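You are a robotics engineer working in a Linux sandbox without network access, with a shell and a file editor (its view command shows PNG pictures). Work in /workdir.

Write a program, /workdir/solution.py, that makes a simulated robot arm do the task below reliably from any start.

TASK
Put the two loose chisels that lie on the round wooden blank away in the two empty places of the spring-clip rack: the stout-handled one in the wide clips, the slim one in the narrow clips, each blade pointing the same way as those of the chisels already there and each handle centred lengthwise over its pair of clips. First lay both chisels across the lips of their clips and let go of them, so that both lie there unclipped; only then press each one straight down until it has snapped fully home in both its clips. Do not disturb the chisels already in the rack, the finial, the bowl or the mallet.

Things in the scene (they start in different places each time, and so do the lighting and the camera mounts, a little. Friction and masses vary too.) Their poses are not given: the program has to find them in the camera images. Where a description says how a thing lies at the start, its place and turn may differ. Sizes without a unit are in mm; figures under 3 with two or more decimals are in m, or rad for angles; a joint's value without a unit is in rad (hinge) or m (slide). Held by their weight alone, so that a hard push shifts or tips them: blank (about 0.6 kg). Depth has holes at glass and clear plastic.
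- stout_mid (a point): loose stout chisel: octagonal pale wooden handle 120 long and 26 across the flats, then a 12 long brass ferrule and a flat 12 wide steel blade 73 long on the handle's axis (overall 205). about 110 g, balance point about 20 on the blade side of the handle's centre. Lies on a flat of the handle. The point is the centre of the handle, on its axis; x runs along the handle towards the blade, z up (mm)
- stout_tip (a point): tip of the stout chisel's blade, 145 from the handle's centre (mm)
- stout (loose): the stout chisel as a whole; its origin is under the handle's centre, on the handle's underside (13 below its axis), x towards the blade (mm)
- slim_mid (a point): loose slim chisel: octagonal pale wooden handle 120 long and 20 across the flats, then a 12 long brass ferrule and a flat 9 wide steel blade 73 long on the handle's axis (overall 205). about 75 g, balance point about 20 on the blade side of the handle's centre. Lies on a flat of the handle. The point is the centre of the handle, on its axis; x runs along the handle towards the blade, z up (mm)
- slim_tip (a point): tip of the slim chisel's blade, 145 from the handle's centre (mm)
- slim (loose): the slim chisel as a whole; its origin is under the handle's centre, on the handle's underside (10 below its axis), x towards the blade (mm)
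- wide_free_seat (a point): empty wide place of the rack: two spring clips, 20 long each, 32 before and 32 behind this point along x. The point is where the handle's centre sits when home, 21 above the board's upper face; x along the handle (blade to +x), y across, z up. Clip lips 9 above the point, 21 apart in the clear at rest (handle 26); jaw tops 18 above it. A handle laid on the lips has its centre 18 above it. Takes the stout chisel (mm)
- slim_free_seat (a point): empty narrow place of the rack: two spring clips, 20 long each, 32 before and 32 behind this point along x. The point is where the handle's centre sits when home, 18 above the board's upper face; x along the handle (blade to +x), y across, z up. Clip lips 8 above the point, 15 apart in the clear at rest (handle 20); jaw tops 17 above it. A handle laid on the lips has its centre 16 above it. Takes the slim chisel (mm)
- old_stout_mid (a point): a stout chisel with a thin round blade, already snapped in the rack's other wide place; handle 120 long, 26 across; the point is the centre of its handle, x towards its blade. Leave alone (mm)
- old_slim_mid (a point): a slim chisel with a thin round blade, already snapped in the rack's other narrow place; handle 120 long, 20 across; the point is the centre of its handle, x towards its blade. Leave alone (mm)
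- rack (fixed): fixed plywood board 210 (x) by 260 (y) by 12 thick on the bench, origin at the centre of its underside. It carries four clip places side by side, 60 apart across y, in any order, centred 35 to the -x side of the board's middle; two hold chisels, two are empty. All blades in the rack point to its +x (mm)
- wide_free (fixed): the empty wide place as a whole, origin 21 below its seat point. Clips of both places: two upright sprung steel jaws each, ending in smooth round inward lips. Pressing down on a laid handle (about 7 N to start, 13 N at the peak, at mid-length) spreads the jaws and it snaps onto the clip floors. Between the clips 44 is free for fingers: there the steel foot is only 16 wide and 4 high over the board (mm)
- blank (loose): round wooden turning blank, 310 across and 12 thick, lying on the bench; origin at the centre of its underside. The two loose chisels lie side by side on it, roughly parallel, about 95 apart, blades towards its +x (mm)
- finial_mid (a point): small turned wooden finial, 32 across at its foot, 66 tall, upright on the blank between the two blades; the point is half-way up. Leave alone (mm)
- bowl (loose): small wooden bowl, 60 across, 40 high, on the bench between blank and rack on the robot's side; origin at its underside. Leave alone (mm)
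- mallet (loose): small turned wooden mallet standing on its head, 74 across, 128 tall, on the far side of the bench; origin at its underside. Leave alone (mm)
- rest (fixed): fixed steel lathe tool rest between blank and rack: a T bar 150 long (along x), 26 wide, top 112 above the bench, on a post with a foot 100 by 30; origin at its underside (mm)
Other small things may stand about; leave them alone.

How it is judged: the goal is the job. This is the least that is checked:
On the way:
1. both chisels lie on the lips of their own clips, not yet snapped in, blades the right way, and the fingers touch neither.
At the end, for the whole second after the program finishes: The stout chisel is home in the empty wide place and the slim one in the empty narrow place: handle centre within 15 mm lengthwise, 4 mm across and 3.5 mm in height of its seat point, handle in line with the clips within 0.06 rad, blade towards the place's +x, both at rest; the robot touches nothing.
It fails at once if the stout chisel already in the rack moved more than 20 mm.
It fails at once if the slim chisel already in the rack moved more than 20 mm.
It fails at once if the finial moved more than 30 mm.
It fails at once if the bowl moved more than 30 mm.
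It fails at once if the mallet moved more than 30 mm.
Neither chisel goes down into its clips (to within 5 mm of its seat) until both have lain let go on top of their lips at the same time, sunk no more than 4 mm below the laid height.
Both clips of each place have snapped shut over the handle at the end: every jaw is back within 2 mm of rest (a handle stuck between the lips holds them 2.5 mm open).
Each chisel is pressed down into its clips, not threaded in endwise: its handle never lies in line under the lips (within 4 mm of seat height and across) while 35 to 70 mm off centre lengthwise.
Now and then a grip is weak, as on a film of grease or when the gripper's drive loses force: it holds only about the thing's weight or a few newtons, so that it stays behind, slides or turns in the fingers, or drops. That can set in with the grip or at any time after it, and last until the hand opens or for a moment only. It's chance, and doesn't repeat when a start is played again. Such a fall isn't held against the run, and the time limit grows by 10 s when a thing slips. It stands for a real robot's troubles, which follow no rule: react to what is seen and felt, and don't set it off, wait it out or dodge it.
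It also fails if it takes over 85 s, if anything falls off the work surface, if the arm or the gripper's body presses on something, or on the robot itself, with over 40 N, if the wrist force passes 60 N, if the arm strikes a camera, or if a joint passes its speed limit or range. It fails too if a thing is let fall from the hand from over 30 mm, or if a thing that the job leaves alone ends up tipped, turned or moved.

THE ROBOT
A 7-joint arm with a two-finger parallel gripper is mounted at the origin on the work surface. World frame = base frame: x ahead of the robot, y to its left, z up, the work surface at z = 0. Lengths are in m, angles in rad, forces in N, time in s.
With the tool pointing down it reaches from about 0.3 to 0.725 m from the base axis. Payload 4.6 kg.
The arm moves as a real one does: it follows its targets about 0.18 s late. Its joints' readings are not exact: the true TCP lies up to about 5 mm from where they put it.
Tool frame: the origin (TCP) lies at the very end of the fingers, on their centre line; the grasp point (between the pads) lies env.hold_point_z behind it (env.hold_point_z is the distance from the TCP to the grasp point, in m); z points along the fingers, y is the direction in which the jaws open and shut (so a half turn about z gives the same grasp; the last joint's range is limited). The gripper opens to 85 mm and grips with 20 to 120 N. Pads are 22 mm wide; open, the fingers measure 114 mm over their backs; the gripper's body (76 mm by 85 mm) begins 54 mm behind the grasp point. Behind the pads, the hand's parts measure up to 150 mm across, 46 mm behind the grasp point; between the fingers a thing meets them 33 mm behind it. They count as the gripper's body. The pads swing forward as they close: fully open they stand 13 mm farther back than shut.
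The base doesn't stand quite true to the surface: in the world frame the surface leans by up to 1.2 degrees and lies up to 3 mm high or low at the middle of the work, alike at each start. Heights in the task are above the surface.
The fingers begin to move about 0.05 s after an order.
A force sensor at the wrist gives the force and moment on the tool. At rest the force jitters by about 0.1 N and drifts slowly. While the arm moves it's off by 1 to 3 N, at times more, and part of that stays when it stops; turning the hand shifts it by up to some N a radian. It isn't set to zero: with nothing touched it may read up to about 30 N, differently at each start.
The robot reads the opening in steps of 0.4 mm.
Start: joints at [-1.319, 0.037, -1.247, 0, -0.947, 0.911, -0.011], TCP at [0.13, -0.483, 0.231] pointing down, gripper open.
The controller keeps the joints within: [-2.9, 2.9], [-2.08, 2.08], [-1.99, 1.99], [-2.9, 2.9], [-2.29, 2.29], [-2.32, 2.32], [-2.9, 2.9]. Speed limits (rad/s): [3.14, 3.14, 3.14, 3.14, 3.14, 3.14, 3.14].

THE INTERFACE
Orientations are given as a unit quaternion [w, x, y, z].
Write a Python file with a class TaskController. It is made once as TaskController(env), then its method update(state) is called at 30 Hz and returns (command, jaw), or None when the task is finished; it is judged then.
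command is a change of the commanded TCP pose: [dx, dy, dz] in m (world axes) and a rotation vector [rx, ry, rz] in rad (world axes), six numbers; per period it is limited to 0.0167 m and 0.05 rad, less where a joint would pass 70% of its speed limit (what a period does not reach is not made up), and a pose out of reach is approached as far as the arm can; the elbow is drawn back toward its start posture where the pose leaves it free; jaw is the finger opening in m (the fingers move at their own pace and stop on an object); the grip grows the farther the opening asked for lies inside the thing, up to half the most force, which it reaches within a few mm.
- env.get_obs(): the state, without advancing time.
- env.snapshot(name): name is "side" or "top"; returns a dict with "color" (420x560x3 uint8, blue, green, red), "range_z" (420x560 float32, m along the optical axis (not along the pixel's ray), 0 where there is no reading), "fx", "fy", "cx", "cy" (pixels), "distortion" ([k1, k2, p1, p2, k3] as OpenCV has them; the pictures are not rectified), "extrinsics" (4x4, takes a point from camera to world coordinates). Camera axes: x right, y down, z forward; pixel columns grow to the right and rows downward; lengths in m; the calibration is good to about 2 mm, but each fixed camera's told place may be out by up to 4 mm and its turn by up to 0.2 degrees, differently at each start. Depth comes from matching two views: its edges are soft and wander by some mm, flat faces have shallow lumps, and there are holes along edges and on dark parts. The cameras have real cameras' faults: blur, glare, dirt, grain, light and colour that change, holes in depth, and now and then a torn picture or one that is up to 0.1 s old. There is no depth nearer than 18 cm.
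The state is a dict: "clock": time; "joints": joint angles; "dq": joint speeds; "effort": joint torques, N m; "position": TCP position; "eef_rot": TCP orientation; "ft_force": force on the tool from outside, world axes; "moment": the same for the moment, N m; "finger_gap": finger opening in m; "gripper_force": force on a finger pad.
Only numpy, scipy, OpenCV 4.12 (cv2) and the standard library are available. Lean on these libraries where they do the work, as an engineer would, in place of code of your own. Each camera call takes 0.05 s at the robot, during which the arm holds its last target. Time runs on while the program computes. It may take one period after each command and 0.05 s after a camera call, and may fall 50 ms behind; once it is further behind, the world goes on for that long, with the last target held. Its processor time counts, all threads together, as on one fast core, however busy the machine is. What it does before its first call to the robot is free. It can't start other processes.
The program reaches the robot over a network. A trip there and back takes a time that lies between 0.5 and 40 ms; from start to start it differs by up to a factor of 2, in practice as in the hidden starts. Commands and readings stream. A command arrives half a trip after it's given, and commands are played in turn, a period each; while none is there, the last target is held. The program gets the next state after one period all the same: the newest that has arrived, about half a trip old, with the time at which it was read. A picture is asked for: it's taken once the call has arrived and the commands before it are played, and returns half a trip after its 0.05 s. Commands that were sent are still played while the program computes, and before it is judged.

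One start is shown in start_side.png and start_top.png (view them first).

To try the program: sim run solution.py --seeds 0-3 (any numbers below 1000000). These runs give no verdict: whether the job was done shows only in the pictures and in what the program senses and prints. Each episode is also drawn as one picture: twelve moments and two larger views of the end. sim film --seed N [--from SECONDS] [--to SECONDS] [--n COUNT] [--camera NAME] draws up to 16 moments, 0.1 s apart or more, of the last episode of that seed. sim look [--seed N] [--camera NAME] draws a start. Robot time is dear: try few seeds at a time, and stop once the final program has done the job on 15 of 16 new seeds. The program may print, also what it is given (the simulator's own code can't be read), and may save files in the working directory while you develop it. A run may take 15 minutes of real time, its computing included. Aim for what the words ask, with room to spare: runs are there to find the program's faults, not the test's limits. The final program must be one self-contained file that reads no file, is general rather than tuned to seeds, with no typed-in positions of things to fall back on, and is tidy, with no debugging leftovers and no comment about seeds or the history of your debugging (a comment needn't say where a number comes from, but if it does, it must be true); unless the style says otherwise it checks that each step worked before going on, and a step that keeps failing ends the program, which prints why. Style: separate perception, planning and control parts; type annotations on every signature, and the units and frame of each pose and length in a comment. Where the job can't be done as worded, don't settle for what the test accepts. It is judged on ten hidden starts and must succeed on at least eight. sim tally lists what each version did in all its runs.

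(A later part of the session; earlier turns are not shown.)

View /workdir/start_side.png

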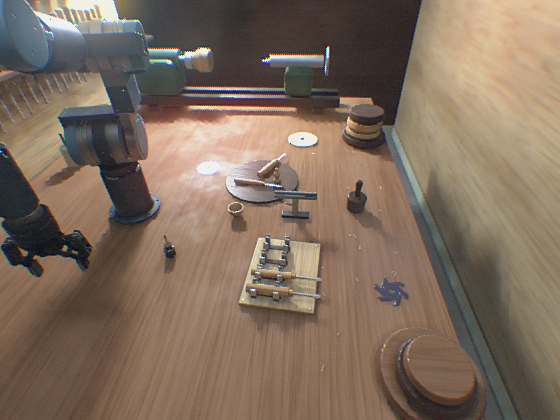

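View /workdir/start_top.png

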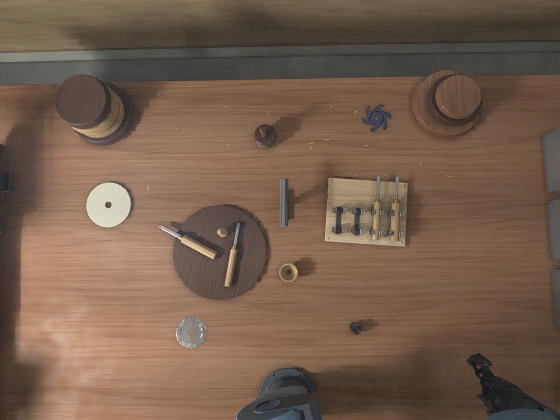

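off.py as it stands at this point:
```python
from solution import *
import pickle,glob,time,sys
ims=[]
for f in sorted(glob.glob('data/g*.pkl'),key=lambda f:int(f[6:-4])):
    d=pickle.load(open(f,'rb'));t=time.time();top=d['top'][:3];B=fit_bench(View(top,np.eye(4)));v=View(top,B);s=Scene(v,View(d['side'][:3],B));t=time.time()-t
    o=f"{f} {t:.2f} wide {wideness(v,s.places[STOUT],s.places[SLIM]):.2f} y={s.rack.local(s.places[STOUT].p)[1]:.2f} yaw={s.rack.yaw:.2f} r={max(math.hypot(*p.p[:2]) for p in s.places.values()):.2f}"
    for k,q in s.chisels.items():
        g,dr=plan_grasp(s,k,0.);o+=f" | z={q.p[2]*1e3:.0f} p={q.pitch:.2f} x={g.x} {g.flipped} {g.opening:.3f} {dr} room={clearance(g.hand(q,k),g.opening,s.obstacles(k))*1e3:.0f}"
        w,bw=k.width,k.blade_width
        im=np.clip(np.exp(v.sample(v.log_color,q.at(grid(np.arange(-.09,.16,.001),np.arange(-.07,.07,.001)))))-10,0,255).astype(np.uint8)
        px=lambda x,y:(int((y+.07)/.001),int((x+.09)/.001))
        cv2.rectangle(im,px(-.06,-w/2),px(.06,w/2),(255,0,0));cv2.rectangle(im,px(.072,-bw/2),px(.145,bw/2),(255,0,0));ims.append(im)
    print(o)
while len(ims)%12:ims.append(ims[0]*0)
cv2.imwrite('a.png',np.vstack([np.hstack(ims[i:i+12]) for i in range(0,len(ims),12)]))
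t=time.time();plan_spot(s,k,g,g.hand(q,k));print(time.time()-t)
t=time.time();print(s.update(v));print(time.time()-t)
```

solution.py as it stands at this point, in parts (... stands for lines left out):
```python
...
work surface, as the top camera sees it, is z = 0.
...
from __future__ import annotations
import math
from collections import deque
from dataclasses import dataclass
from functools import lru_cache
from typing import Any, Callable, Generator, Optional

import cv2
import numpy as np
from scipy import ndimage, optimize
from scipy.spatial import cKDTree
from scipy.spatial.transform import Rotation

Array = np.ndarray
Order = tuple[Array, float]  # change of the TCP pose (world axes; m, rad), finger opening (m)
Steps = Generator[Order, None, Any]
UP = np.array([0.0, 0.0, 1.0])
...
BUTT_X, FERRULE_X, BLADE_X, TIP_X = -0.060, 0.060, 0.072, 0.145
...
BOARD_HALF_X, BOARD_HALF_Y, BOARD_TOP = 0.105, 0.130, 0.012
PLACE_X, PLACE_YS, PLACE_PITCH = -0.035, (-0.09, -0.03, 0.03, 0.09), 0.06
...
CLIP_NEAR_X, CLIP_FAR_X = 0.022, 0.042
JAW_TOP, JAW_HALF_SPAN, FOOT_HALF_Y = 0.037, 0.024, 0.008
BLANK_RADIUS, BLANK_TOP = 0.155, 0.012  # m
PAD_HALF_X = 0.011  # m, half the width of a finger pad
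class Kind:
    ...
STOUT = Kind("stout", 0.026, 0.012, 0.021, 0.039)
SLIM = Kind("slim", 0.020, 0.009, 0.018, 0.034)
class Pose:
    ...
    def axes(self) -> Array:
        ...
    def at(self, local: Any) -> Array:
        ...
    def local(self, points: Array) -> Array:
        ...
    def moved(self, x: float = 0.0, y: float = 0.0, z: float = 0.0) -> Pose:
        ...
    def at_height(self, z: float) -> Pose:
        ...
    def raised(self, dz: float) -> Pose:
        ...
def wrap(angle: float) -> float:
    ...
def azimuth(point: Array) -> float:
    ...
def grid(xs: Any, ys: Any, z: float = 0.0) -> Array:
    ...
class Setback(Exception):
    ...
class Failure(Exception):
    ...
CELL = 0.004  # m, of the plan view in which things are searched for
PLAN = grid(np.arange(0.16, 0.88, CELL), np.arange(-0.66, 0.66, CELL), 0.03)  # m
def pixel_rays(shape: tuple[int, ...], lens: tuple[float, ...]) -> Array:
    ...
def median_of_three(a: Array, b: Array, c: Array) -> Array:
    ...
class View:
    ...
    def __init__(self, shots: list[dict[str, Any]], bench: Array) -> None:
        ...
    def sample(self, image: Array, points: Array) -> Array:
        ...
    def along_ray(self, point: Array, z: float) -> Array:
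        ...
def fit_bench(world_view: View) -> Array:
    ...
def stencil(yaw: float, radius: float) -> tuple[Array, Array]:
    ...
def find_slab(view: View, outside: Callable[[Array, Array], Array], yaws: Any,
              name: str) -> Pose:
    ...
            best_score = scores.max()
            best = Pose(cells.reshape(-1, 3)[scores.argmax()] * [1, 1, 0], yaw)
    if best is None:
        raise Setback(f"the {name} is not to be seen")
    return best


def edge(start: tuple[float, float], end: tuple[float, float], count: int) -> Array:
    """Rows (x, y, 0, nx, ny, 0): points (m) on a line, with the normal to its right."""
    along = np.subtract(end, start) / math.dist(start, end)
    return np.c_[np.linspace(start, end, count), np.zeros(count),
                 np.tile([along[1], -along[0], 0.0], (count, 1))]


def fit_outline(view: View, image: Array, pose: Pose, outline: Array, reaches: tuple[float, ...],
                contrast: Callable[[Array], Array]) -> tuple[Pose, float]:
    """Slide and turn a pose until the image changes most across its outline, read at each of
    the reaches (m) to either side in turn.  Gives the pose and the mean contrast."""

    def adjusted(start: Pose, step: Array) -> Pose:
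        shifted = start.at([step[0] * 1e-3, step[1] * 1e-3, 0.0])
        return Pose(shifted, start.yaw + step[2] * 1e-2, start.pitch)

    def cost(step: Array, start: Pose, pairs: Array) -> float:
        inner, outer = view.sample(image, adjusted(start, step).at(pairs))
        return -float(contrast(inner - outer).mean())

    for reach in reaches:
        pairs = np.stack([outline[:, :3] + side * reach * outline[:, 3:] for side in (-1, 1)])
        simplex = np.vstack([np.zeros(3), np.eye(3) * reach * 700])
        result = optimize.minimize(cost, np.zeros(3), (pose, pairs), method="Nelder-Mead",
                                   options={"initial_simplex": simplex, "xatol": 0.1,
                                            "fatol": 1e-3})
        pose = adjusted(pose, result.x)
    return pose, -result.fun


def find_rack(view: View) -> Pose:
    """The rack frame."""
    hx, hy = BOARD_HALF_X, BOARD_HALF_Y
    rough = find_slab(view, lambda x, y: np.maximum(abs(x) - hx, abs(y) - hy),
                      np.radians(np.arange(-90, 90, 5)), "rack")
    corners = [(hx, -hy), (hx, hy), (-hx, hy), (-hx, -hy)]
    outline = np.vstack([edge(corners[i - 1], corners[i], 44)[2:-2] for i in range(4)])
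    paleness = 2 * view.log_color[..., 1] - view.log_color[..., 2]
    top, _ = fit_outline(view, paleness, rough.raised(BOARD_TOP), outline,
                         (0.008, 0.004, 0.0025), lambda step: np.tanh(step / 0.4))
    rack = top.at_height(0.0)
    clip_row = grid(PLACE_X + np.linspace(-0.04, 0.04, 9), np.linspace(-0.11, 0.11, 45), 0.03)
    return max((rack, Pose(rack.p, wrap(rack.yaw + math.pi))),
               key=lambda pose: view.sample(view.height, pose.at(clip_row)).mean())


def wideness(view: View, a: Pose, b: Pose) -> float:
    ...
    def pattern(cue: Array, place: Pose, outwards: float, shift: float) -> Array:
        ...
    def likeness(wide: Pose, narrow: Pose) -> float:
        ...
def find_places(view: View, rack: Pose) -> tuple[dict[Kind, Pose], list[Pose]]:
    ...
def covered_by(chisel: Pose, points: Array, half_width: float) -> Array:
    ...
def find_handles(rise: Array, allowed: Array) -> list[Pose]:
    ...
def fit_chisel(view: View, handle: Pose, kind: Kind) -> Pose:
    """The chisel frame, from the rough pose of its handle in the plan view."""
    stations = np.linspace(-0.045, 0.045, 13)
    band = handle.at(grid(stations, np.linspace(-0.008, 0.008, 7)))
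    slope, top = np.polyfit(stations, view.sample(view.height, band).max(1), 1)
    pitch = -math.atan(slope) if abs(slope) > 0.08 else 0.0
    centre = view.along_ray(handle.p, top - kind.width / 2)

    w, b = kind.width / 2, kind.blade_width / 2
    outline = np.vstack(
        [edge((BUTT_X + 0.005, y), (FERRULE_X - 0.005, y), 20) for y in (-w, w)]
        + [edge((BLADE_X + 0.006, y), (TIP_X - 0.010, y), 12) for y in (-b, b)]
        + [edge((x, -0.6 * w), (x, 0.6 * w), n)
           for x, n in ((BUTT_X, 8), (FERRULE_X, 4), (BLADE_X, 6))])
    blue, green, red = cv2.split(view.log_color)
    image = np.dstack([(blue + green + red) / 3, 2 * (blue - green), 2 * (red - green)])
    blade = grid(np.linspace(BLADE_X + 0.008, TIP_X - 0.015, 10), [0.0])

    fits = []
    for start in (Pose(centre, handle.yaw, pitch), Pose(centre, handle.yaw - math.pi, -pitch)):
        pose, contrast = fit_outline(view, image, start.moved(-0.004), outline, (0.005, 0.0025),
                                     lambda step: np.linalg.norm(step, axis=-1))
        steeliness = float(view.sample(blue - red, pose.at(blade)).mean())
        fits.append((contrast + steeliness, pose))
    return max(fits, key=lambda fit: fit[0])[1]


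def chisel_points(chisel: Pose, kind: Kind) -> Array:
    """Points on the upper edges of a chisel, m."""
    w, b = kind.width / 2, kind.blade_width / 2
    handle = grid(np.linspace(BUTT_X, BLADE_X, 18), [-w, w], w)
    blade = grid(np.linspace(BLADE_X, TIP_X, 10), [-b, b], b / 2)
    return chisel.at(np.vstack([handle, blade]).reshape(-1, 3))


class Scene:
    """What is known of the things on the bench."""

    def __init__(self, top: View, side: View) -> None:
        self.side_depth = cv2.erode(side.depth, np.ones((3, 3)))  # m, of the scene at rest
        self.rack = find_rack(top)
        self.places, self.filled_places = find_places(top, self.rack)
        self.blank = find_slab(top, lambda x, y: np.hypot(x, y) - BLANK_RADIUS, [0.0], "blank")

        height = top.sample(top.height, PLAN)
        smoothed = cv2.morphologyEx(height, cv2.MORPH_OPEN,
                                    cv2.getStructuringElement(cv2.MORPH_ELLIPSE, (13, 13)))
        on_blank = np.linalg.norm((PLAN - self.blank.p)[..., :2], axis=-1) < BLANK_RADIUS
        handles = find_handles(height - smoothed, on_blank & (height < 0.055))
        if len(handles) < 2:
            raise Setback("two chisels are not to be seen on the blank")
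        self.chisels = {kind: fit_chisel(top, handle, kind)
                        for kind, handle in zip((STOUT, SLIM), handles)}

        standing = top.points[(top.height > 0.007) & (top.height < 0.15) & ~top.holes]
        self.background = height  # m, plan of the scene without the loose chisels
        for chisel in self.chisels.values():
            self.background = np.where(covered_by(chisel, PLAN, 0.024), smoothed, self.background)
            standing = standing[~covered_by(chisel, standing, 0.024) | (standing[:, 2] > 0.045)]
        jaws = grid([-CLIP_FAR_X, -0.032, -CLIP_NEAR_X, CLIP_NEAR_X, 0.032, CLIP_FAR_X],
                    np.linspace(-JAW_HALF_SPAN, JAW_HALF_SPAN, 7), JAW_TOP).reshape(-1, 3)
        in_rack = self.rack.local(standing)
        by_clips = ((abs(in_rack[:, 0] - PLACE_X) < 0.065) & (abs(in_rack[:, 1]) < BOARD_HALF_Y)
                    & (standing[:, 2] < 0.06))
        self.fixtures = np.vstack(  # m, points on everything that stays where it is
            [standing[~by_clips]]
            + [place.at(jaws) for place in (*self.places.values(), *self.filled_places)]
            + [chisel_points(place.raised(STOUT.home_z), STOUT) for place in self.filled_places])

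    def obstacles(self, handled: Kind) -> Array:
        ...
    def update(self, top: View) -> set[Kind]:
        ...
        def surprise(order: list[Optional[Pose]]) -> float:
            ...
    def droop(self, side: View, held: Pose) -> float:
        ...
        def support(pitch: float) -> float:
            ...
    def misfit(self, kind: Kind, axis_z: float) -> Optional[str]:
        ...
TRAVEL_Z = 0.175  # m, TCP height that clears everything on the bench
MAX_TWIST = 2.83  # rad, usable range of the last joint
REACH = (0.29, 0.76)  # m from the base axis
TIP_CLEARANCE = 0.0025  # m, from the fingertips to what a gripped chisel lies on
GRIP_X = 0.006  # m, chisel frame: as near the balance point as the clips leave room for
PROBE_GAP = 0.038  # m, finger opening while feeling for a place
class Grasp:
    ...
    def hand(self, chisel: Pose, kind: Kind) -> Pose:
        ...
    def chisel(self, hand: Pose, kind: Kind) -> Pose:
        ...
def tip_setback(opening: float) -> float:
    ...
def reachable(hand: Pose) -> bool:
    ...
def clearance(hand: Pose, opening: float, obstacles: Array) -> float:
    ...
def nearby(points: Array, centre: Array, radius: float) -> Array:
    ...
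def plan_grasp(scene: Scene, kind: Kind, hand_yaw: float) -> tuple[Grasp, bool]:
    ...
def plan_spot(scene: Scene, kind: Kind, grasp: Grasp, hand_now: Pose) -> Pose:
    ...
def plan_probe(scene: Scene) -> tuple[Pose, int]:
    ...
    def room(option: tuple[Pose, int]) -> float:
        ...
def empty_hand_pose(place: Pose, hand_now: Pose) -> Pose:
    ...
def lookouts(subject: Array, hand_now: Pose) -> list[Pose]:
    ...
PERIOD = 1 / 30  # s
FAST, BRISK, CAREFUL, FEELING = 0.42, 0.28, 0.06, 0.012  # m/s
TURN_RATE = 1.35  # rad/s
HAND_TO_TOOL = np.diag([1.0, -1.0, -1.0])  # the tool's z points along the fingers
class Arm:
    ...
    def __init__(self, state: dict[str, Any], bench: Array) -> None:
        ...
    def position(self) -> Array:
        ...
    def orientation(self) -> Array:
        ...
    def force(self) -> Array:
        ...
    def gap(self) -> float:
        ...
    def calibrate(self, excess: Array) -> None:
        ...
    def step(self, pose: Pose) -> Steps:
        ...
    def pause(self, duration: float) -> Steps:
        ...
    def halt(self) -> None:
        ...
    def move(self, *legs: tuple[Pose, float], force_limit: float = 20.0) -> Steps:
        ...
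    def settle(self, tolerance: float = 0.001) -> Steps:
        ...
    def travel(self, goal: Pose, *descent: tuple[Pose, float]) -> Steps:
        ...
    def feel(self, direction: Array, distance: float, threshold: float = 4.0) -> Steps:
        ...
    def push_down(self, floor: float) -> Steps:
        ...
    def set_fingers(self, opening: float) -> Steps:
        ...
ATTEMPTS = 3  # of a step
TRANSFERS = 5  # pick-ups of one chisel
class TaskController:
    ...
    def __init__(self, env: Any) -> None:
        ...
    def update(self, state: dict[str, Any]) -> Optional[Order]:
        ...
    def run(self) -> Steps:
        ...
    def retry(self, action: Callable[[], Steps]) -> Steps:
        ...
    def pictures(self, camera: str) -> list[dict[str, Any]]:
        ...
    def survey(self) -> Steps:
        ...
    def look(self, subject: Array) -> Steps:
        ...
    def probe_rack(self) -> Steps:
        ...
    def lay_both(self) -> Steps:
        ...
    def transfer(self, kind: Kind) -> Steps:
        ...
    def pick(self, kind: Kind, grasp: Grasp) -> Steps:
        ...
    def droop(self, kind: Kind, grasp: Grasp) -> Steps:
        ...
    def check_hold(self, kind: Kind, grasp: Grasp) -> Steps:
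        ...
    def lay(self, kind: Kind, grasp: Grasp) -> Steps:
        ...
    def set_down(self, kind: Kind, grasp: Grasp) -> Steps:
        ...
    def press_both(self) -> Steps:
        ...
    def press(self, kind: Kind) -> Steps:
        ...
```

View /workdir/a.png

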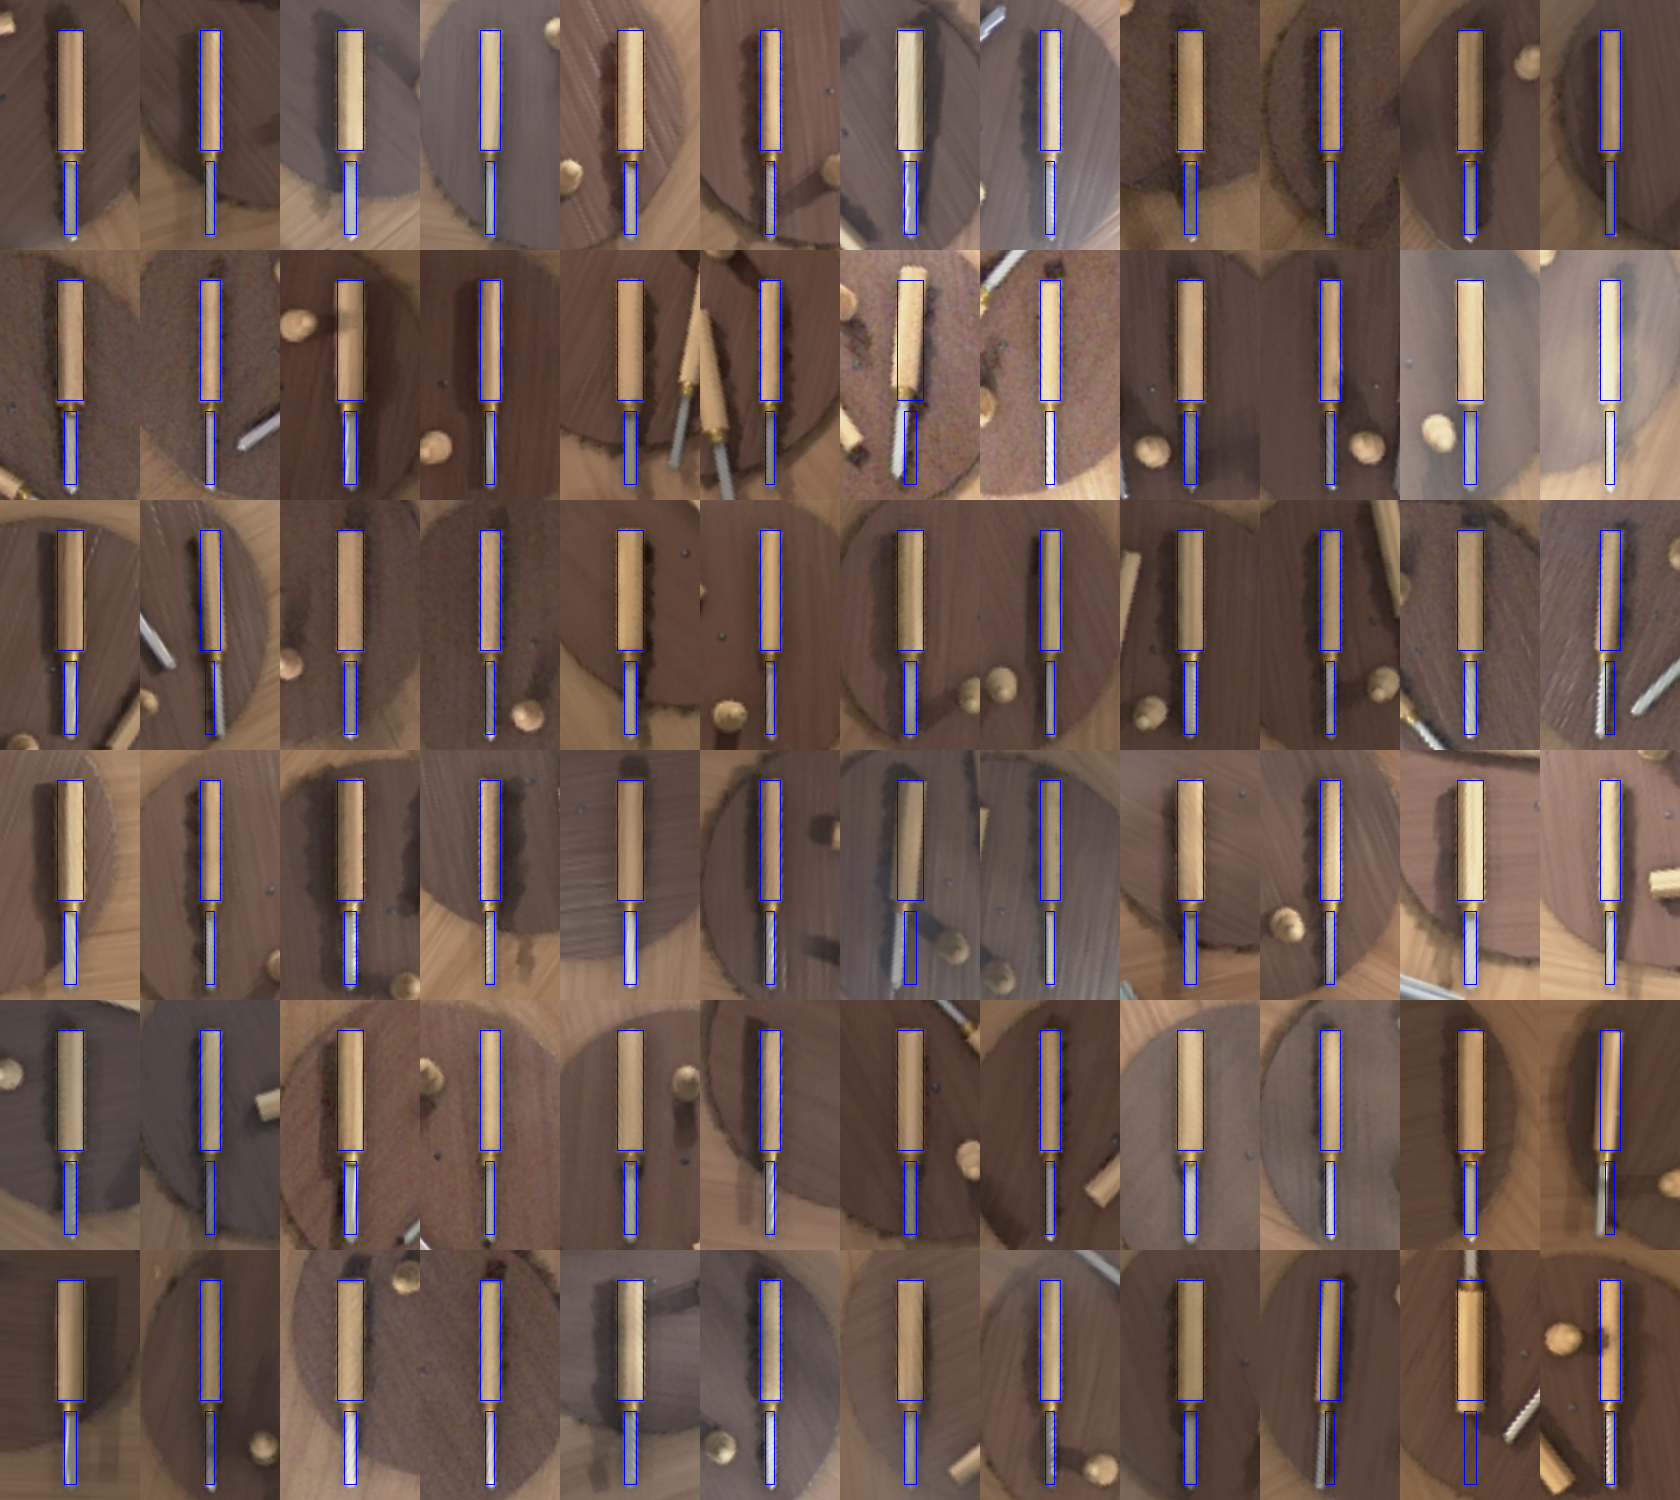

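```bash
cd /workdir; cat > ed.py <<'E'
s=open('solution.py').read()
def rep(a,b,new):
    global s
    i=s.index(a);j=s.index(b,i);s=s[:i]+new+s[j:]
def sub(a,b):
    global s
    assert s.count(a)==1,(s.count(a),a);s=s.replace(a,b)
E
cat > e1.py <<'E'
exec(open('ed.py').read())
rep('def edge(','def find_rack','''def edge(start: tuple[float, float], end: tuple[float, float], count: int) -> Array:
    """Points on a line (m) and the normal to its right, as complex numbers: count x 2."""
    a, b = complex(*start), complex(*end)
    return np.c_[np.linspace(a, b, count), np.full(count, -1j * (b - a) / abs(b - a))]


def fit_outline(view: View, image: Array, pose: Pose, outline: Array,
                span: tuple[float, float, float],
                contrast: Callable[[Array], Array]) -> tuple[Pose, float]:
    """Slide and turn a pose, by up to span (m along x, m along y, rad), until the image changes
    most across its outline.  contrast rates the inside less the outside at each outline point.
    Gives the pose and its mean rating."""
    pixel, reach = 0.001, 0.0028  # m
    extent = np.array([abs(outline[:, 0].real).max(), abs(outline[:, 0].imag).max()]) + 0.04
    patch = view.sample(image, pose.at(grid(*(np.arange(-e, e, pixel) for e in extent))))
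    pairs = np.stack([outline[:, 0] + side * reach * outline[:, 1] for side in (-1, 1)])
    best, steps = np.zeros(3), np.array(span) / 5
    for count in (5, 2, 2):
        lattice = np.mgrid[(slice(-count, count + 1),) * 3].reshape(3, -1).T
        trials = best + lattice * steps
        points = (pairs[:, None] * np.exp(1j * trials[:, 2:]) + trials[:, :1] + 1j * trials[:, 1:2]
                  + complex(*extent)).astype(np.complex64) / pixel
        inside, outside = (cv2.remap(patch, p.imag.copy(), p.real.copy(), cv2.INTER_LINEAR)
                           for p in points)
        ratings = contrast(inside - outside).mean(1)
        best, steps = trials[ratings.argmax()], steps / 3
    return Pose(pose.at([*best[:2], 0.0]), pose.yaw + best[2], pose.pitch), float(ratings.max())


''')
sub('''outline,
                         (0.008, 0.004, 0.0025), lambda''','''outline,
                         (0.01, 0.01, 0.07), lambda''')
rep('    w, b = kind.width / 2, kind.blade_width / 2\n    outline','def chisel_points','''    w, b = kind.width / 2, kind.blade_width / 2
    wood = np.vstack([edge((BUTT_X + 0.005, -w), (FERRULE_X - 0.005, -w), 16),
                      edge((FERRULE_X - 0.005, w), (BUTT_X + 0.005, w), 16),
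                      edge((BUTT_X, 0.6 * w), (BUTT_X, -0.6 * w), 8),
                      edge((FERRULE_X, -0.6 * w), (FERRULE_X, 0.6 * w), 3)])
    steel = np.vstack([edge((BLADE_X + 0.005, -b), (TIP_X - 0.008, -b), 10),
                       edge((TIP_X - 0.008, b), (BLADE_X + 0.005, b), 10),
                       edge((BLADE_X, 0.6 * b), (BLADE_X, -0.6 * b), 5)])
    blue, green, red = cv2.split(view.log_color)
    image = np.dstack([(blue + green + red) / 3, 1.5 * (blue - red), 1.5 * (red - green)])

    def contrast(step: Array) -> Array:
        """Any change counts along the wood; along the steel a change to grey counts more."""
        rating = np.sqrt(np.einsum("...i,...i", step, step))
        rating[:, len(wood):] = 0.7 * rating[:, len(wood):] + step[:, len(wood):, 1]
        return rating

    starts = (Pose(centre, handle.yaw, pitch), Pose(centre, handle.yaw - math.pi, -pitch))
    fits = [fit_outline(view, image, start.moved(-0.004), np.vstack([wood, steel]),
                        (0.016, 0.008, 0.14), contrast) for start in starts]
    return max(fits, key=lambda fit: fit[1])[0]


''')
sub('from scipy import ndimage, optimize','from scipy import ndimage')
sub('''        standing = top.points[(top.height > 0.007) & (top.height < 0.15) & ~top.holes]
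''','''        standing = top.points[(top.height > 0.007) & (top.height < 0.15) & ~top.holes]
        standing[standing[:, 2] < BLANK_TOP + 0.009, 2] = BLANK_TOP  # lumps in the slabs' depth
''')
open('solution.py','w').write(s)
E
python3 e1.py; python3 off.py
```

View /workdir/a.png

```text
data/g0.pkl 0.39 wide 0.80 y=0.09 yaw=-0.19 r=0.71 | z=25 p=0.00 x=0.006 False 0.048 True room=58 | z=22 p=-0.00 x=0.006 False 0.042 True room=51
data/g1.pkl 0.33 wide 1.87 y=0.03 yaw=0.18 r=0.59 | z=23 p=-0.00 x=0.006 False 0.048 True room=15 | z=21 p=-0.00 x=-0.006 True 0.042 True room=12
data/g2.pkl 0.33 wide 1.67 y=0.09 yaw=0.03 r=0.50 | z=24 p=-0.00 x=0.006 False 0.048 True room=52 | z=22 p=-0.00 x=0.006 False 0.042 True room=44
data/g3.pkl 0.31 wide 2.12 y=-0.09 yaw=-0.09 r=0.48 | z=24 p=0.00 x=0.006 True 0.048 True room=40 | z=21 p=-0.00 x=0.006 False 0.042 True room=50
data/g4.pkl 0.31 wide 1.17 y=0.03 yaw=-0.16 r=0.62 | z=25 p=0.00 x=0.006 False 0.048 True room=78 | z=24 p=-0.00 x=0.006 False 0.042 True room=31
data/g5.pkl 0.32 wide 1.73 y=-0.09 yaw=-0.17 r=0.66 | z=24 p=0.00 x=0.006 False 0.048 True room=10 | z=22 p=-0.00 x=0.006 False 0.042 True room=74
data/g6.pkl 0.33 wide 1.64 y=0.09 yaw=-0.05 r=0.53 | z=24 p=0.00 x=0.006 False 0.048 True room=51 | z=21 p=0.00 x=0.006 True 0.042 True room=52
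data/g7.pkl 0.34 wide 1.83 y=0.09 yaw=0.12 r=0.71 | z=25 p=-0.00 x=0.03 True 0.048 False room=17 | z=19 p=0.00 x=0.006 False 0.042 True room=65
data/g8.pkl 0.32 wide 1.33 y=-0.03 yaw=-0.11 r=0.60 | z=25 p=-0.00 x=0.006 False 0.048 True room=14 | z=22 p=-0.00 x=0.006 False 0.042 True room=13
data/g9.pkl 0.30 wide 0.77 y=0.09 yaw=0.11 r=0.67 | z=23 p=-0.00 x=0.006 True 0.039 True room=8 | z=21 p=0.00 x=0.006 False 0.042 True room=33
data/g10.pkl 0.30 wide 1.29 y=-0.03 yaw=-0.14 r=0.57 | z=24 p=0.00 x=0.006 False 0.048 True room=41 | z=21 p=0.00 x=0.006 False 0.042 True room=35
data/g11.pkl 0.31 wide 2.17 y=0.03 yaw=-0.19 r=0.62 | z=24 p=-0.00 x=0.006 True 0.048 True room=61 | z=22 p=0.00 x=0.006 False 0.042 True room=77
data/g87251.pkl 0.30 wide 1.41 y=-0.03 yaw=-0.10 r=0.65 | z=26 p=0.00 x=0.006 False 0.048 True room=73 | z=22 p=-0.00 x=0.006 False 0.042 True room=33
data/g110371.pkl 0.31 wide 1.54 y=-0.03 yaw=-0.05 r=0.53 | z=25 p=0.00 x=0.006 False 0.048 True room=34 | z=21 p=0.00 x=0.006 False 0.042 True room=66
data/g278726.pkl 0.32 wide 1.99 y=-0.09 yaw=0.00 r=0.65 | z=25 p=-0.00 x=0.006 False 0.048 True room=13 | z=21 p=-0.00 x=0.006 False 0.042 True room=23
data/g317717.pkl 0.31 wide 0.90 y=-0.03 yaw=0.04 r=0.61 | z=24 p=-0.00 x=0.006 False 0.048 True room=62 | z=22 p=-0.00 x=0.006 False 0.042 True room=55
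data/g323802.pkl 0.33 wide 1.76 y=0.03 yaw=-0.18 r=0.60 | z=26 p=-0.00 x=0.006 False 0.048 True room=18 | z=22 p=-0.00 x=0.006 False 0.042 True room=18
data/g345163.pkl 0.32 wide 1.53 y=0.09 yaw=-0.10 r=0.50 | z=24 p=0.00 x=0.006 False 0.048 True room=10 | z=20 p=0.00 x=0.006 True 0.042 True room=29
data/g420710.pkl 0.32 wide 1.98 y=0.03 yaw=-0.07 r=0.64 | z=26 p=-0.00 x=-0.006 False 0.048 True room=9 | z=20 p=-0.00 x=0.006 False 0.042 True room=77
data/g564086.pkl 0.29 wide 2.07 y=0.09 yaw=-0.13 r=0.43 | z=26 p=-0.00 x=0.006 False 0.048 True room=39 | z=23 p=0.00 x=0.006 False 0.042 True room=12
data/g588568.pkl 0.32 wide 1.59 y=-0.03 yaw=-0.17 r=0.65 | z=26 p=0.00 x=0.006 False 0.048 True room=55 | z=22 p=0.00 x=0.006 False 0.042 True room=20
data/g596064.pkl 0.32 wide 1.80 y=-0.03 yaw=-0.07 r=0.52 | z=25 p=0.00 x=0.006 False 0.048 True room=37 | z=22 p=0.00 x=0.006 False 0.042 True room=26
data/g604559.pkl 0.33 wide 1.41 y=-0.03 yaw=0.06 r=0.56 | z=24 p=-0.00 x=0.006 False 0.048 True room=58 | z=21 p=0.00 x=0.006 False 0.042 True room=52
data/g778831.pkl 0.32 wide 1.55 y=0.03 yaw=-0.17 r=0.45 | z=24 p=-0.00 x=0.006 False 0.048 True room=78 | z=21 p=-0.00 x=0.006 True 0.042 False room=14
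data/g792233.pkl 0.32 wide 0.91 y=0.03 yaw=0.08 r=0.66 | z=24 p=0.00 x=0.03 False 0.048 False room=14 | z=20 p=-0.00 x=0.006 False 0.033 True room=8
data/g797998.pkl 0.32 wide 1.60 y=-0.09 yaw=-0.06 r=0.71 | z=25 p=-0.00 x=0.006 False 0.048 True room=39 | z=21 p=-0.00 x=0.042 False 0.042 False room=21
data/g835202.pkl 0.31 wide 1.82 y=0.03 yaw=0.18 r=0.57 | z=24 p=-0.00 x=0.042 False 0.048 False room=16 | z=21 p=0.00 x=0.006 False 0.042 True room=17
data/g892780.pkl 0.31 wide 1.49 y=0.09 yaw=-0.16 r=0.70 | z=25 p=-0.00 x=0.006 True 0.048 True room=26 | z=20 p=0.00 x=0.006 False 0.042 True room=21
data/g901403.pkl 0.36 wide 1.59 y=0.09 yaw=0.14 r=0.62 | z=24 p=-0.00 x=0.006 False 0.048 True room=36 | z=21 p=0.00 x=0.006 False 0.042 True room=63
data/g1039024.pkl 0.31 wide 2.22 y=0.03 yaw=-0.09 r=0.56 | z=24 p=0.00 x=0.006 False 0.048 True room=114 | z=22 p=0.00 x=0.006 False 0.042 True room=53
data/g1314470.pkl 0.30 wide 1.58 y=-0.09 yaw=-0.18 r=0.58 | z=23 p=-0.00 x=0.006 True 0.048 True room=92 | z=20 p=0.00 x=0.006 False 0.042 True room=45
data/g1512220.pkl 0.32 wide 1.61 y=-0.09 yaw=-0.01 r=0.68 | z=25 p=0.00 x=0.006 True 0.048 True room=41 | z=23 p=0.00 x=0.006 True 0.042 True room=42
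data/g1555411.pkl 0.35 wide 1.61 y=0.03 yaw=0.01 r=0.54 | z=24 p=-0.00 x=0.006 False 0.048 True room=27 | z=20 p=0.00 x=0.006 False 0.042 True room=48
data/g1832734.pkl 0.33 wide 1.89 y=0.09 yaw=-0.05 r=0.68 | z=24 p=-0.00 x=0.006 True 0.048 True room=87 | z=22 p=0.00 x=0.006 False 0.042 True room=49
data/g1901315.pkl 0.34 wide 2.18 y=-0.03 yaw=-0.16 r=0.49 | z=25 p=-0.00 x=0.006 False 0.048 True room=53 | z=21 p=0.00 x=0.006 True 0.042 True room=30
data/g2139894.pkl 0.31 wide 0.77 y=0.03 yaw=0.06 r=0.52 | z=24 p=0.00 x=0.006 False 0.048 True room=37 | z=19 p=-0.00 x=0.042 True 0.042 False room=15
0.027242183685302734
{Kind(name='slim', width=0.02, blade_width=0.009, home_z=0.018, laid_z=0.034), Kind(name='stout', width=0.026, blade_width=0.012, home_z=0.021, laid_z=0.039)}
0.1041717529296875
```

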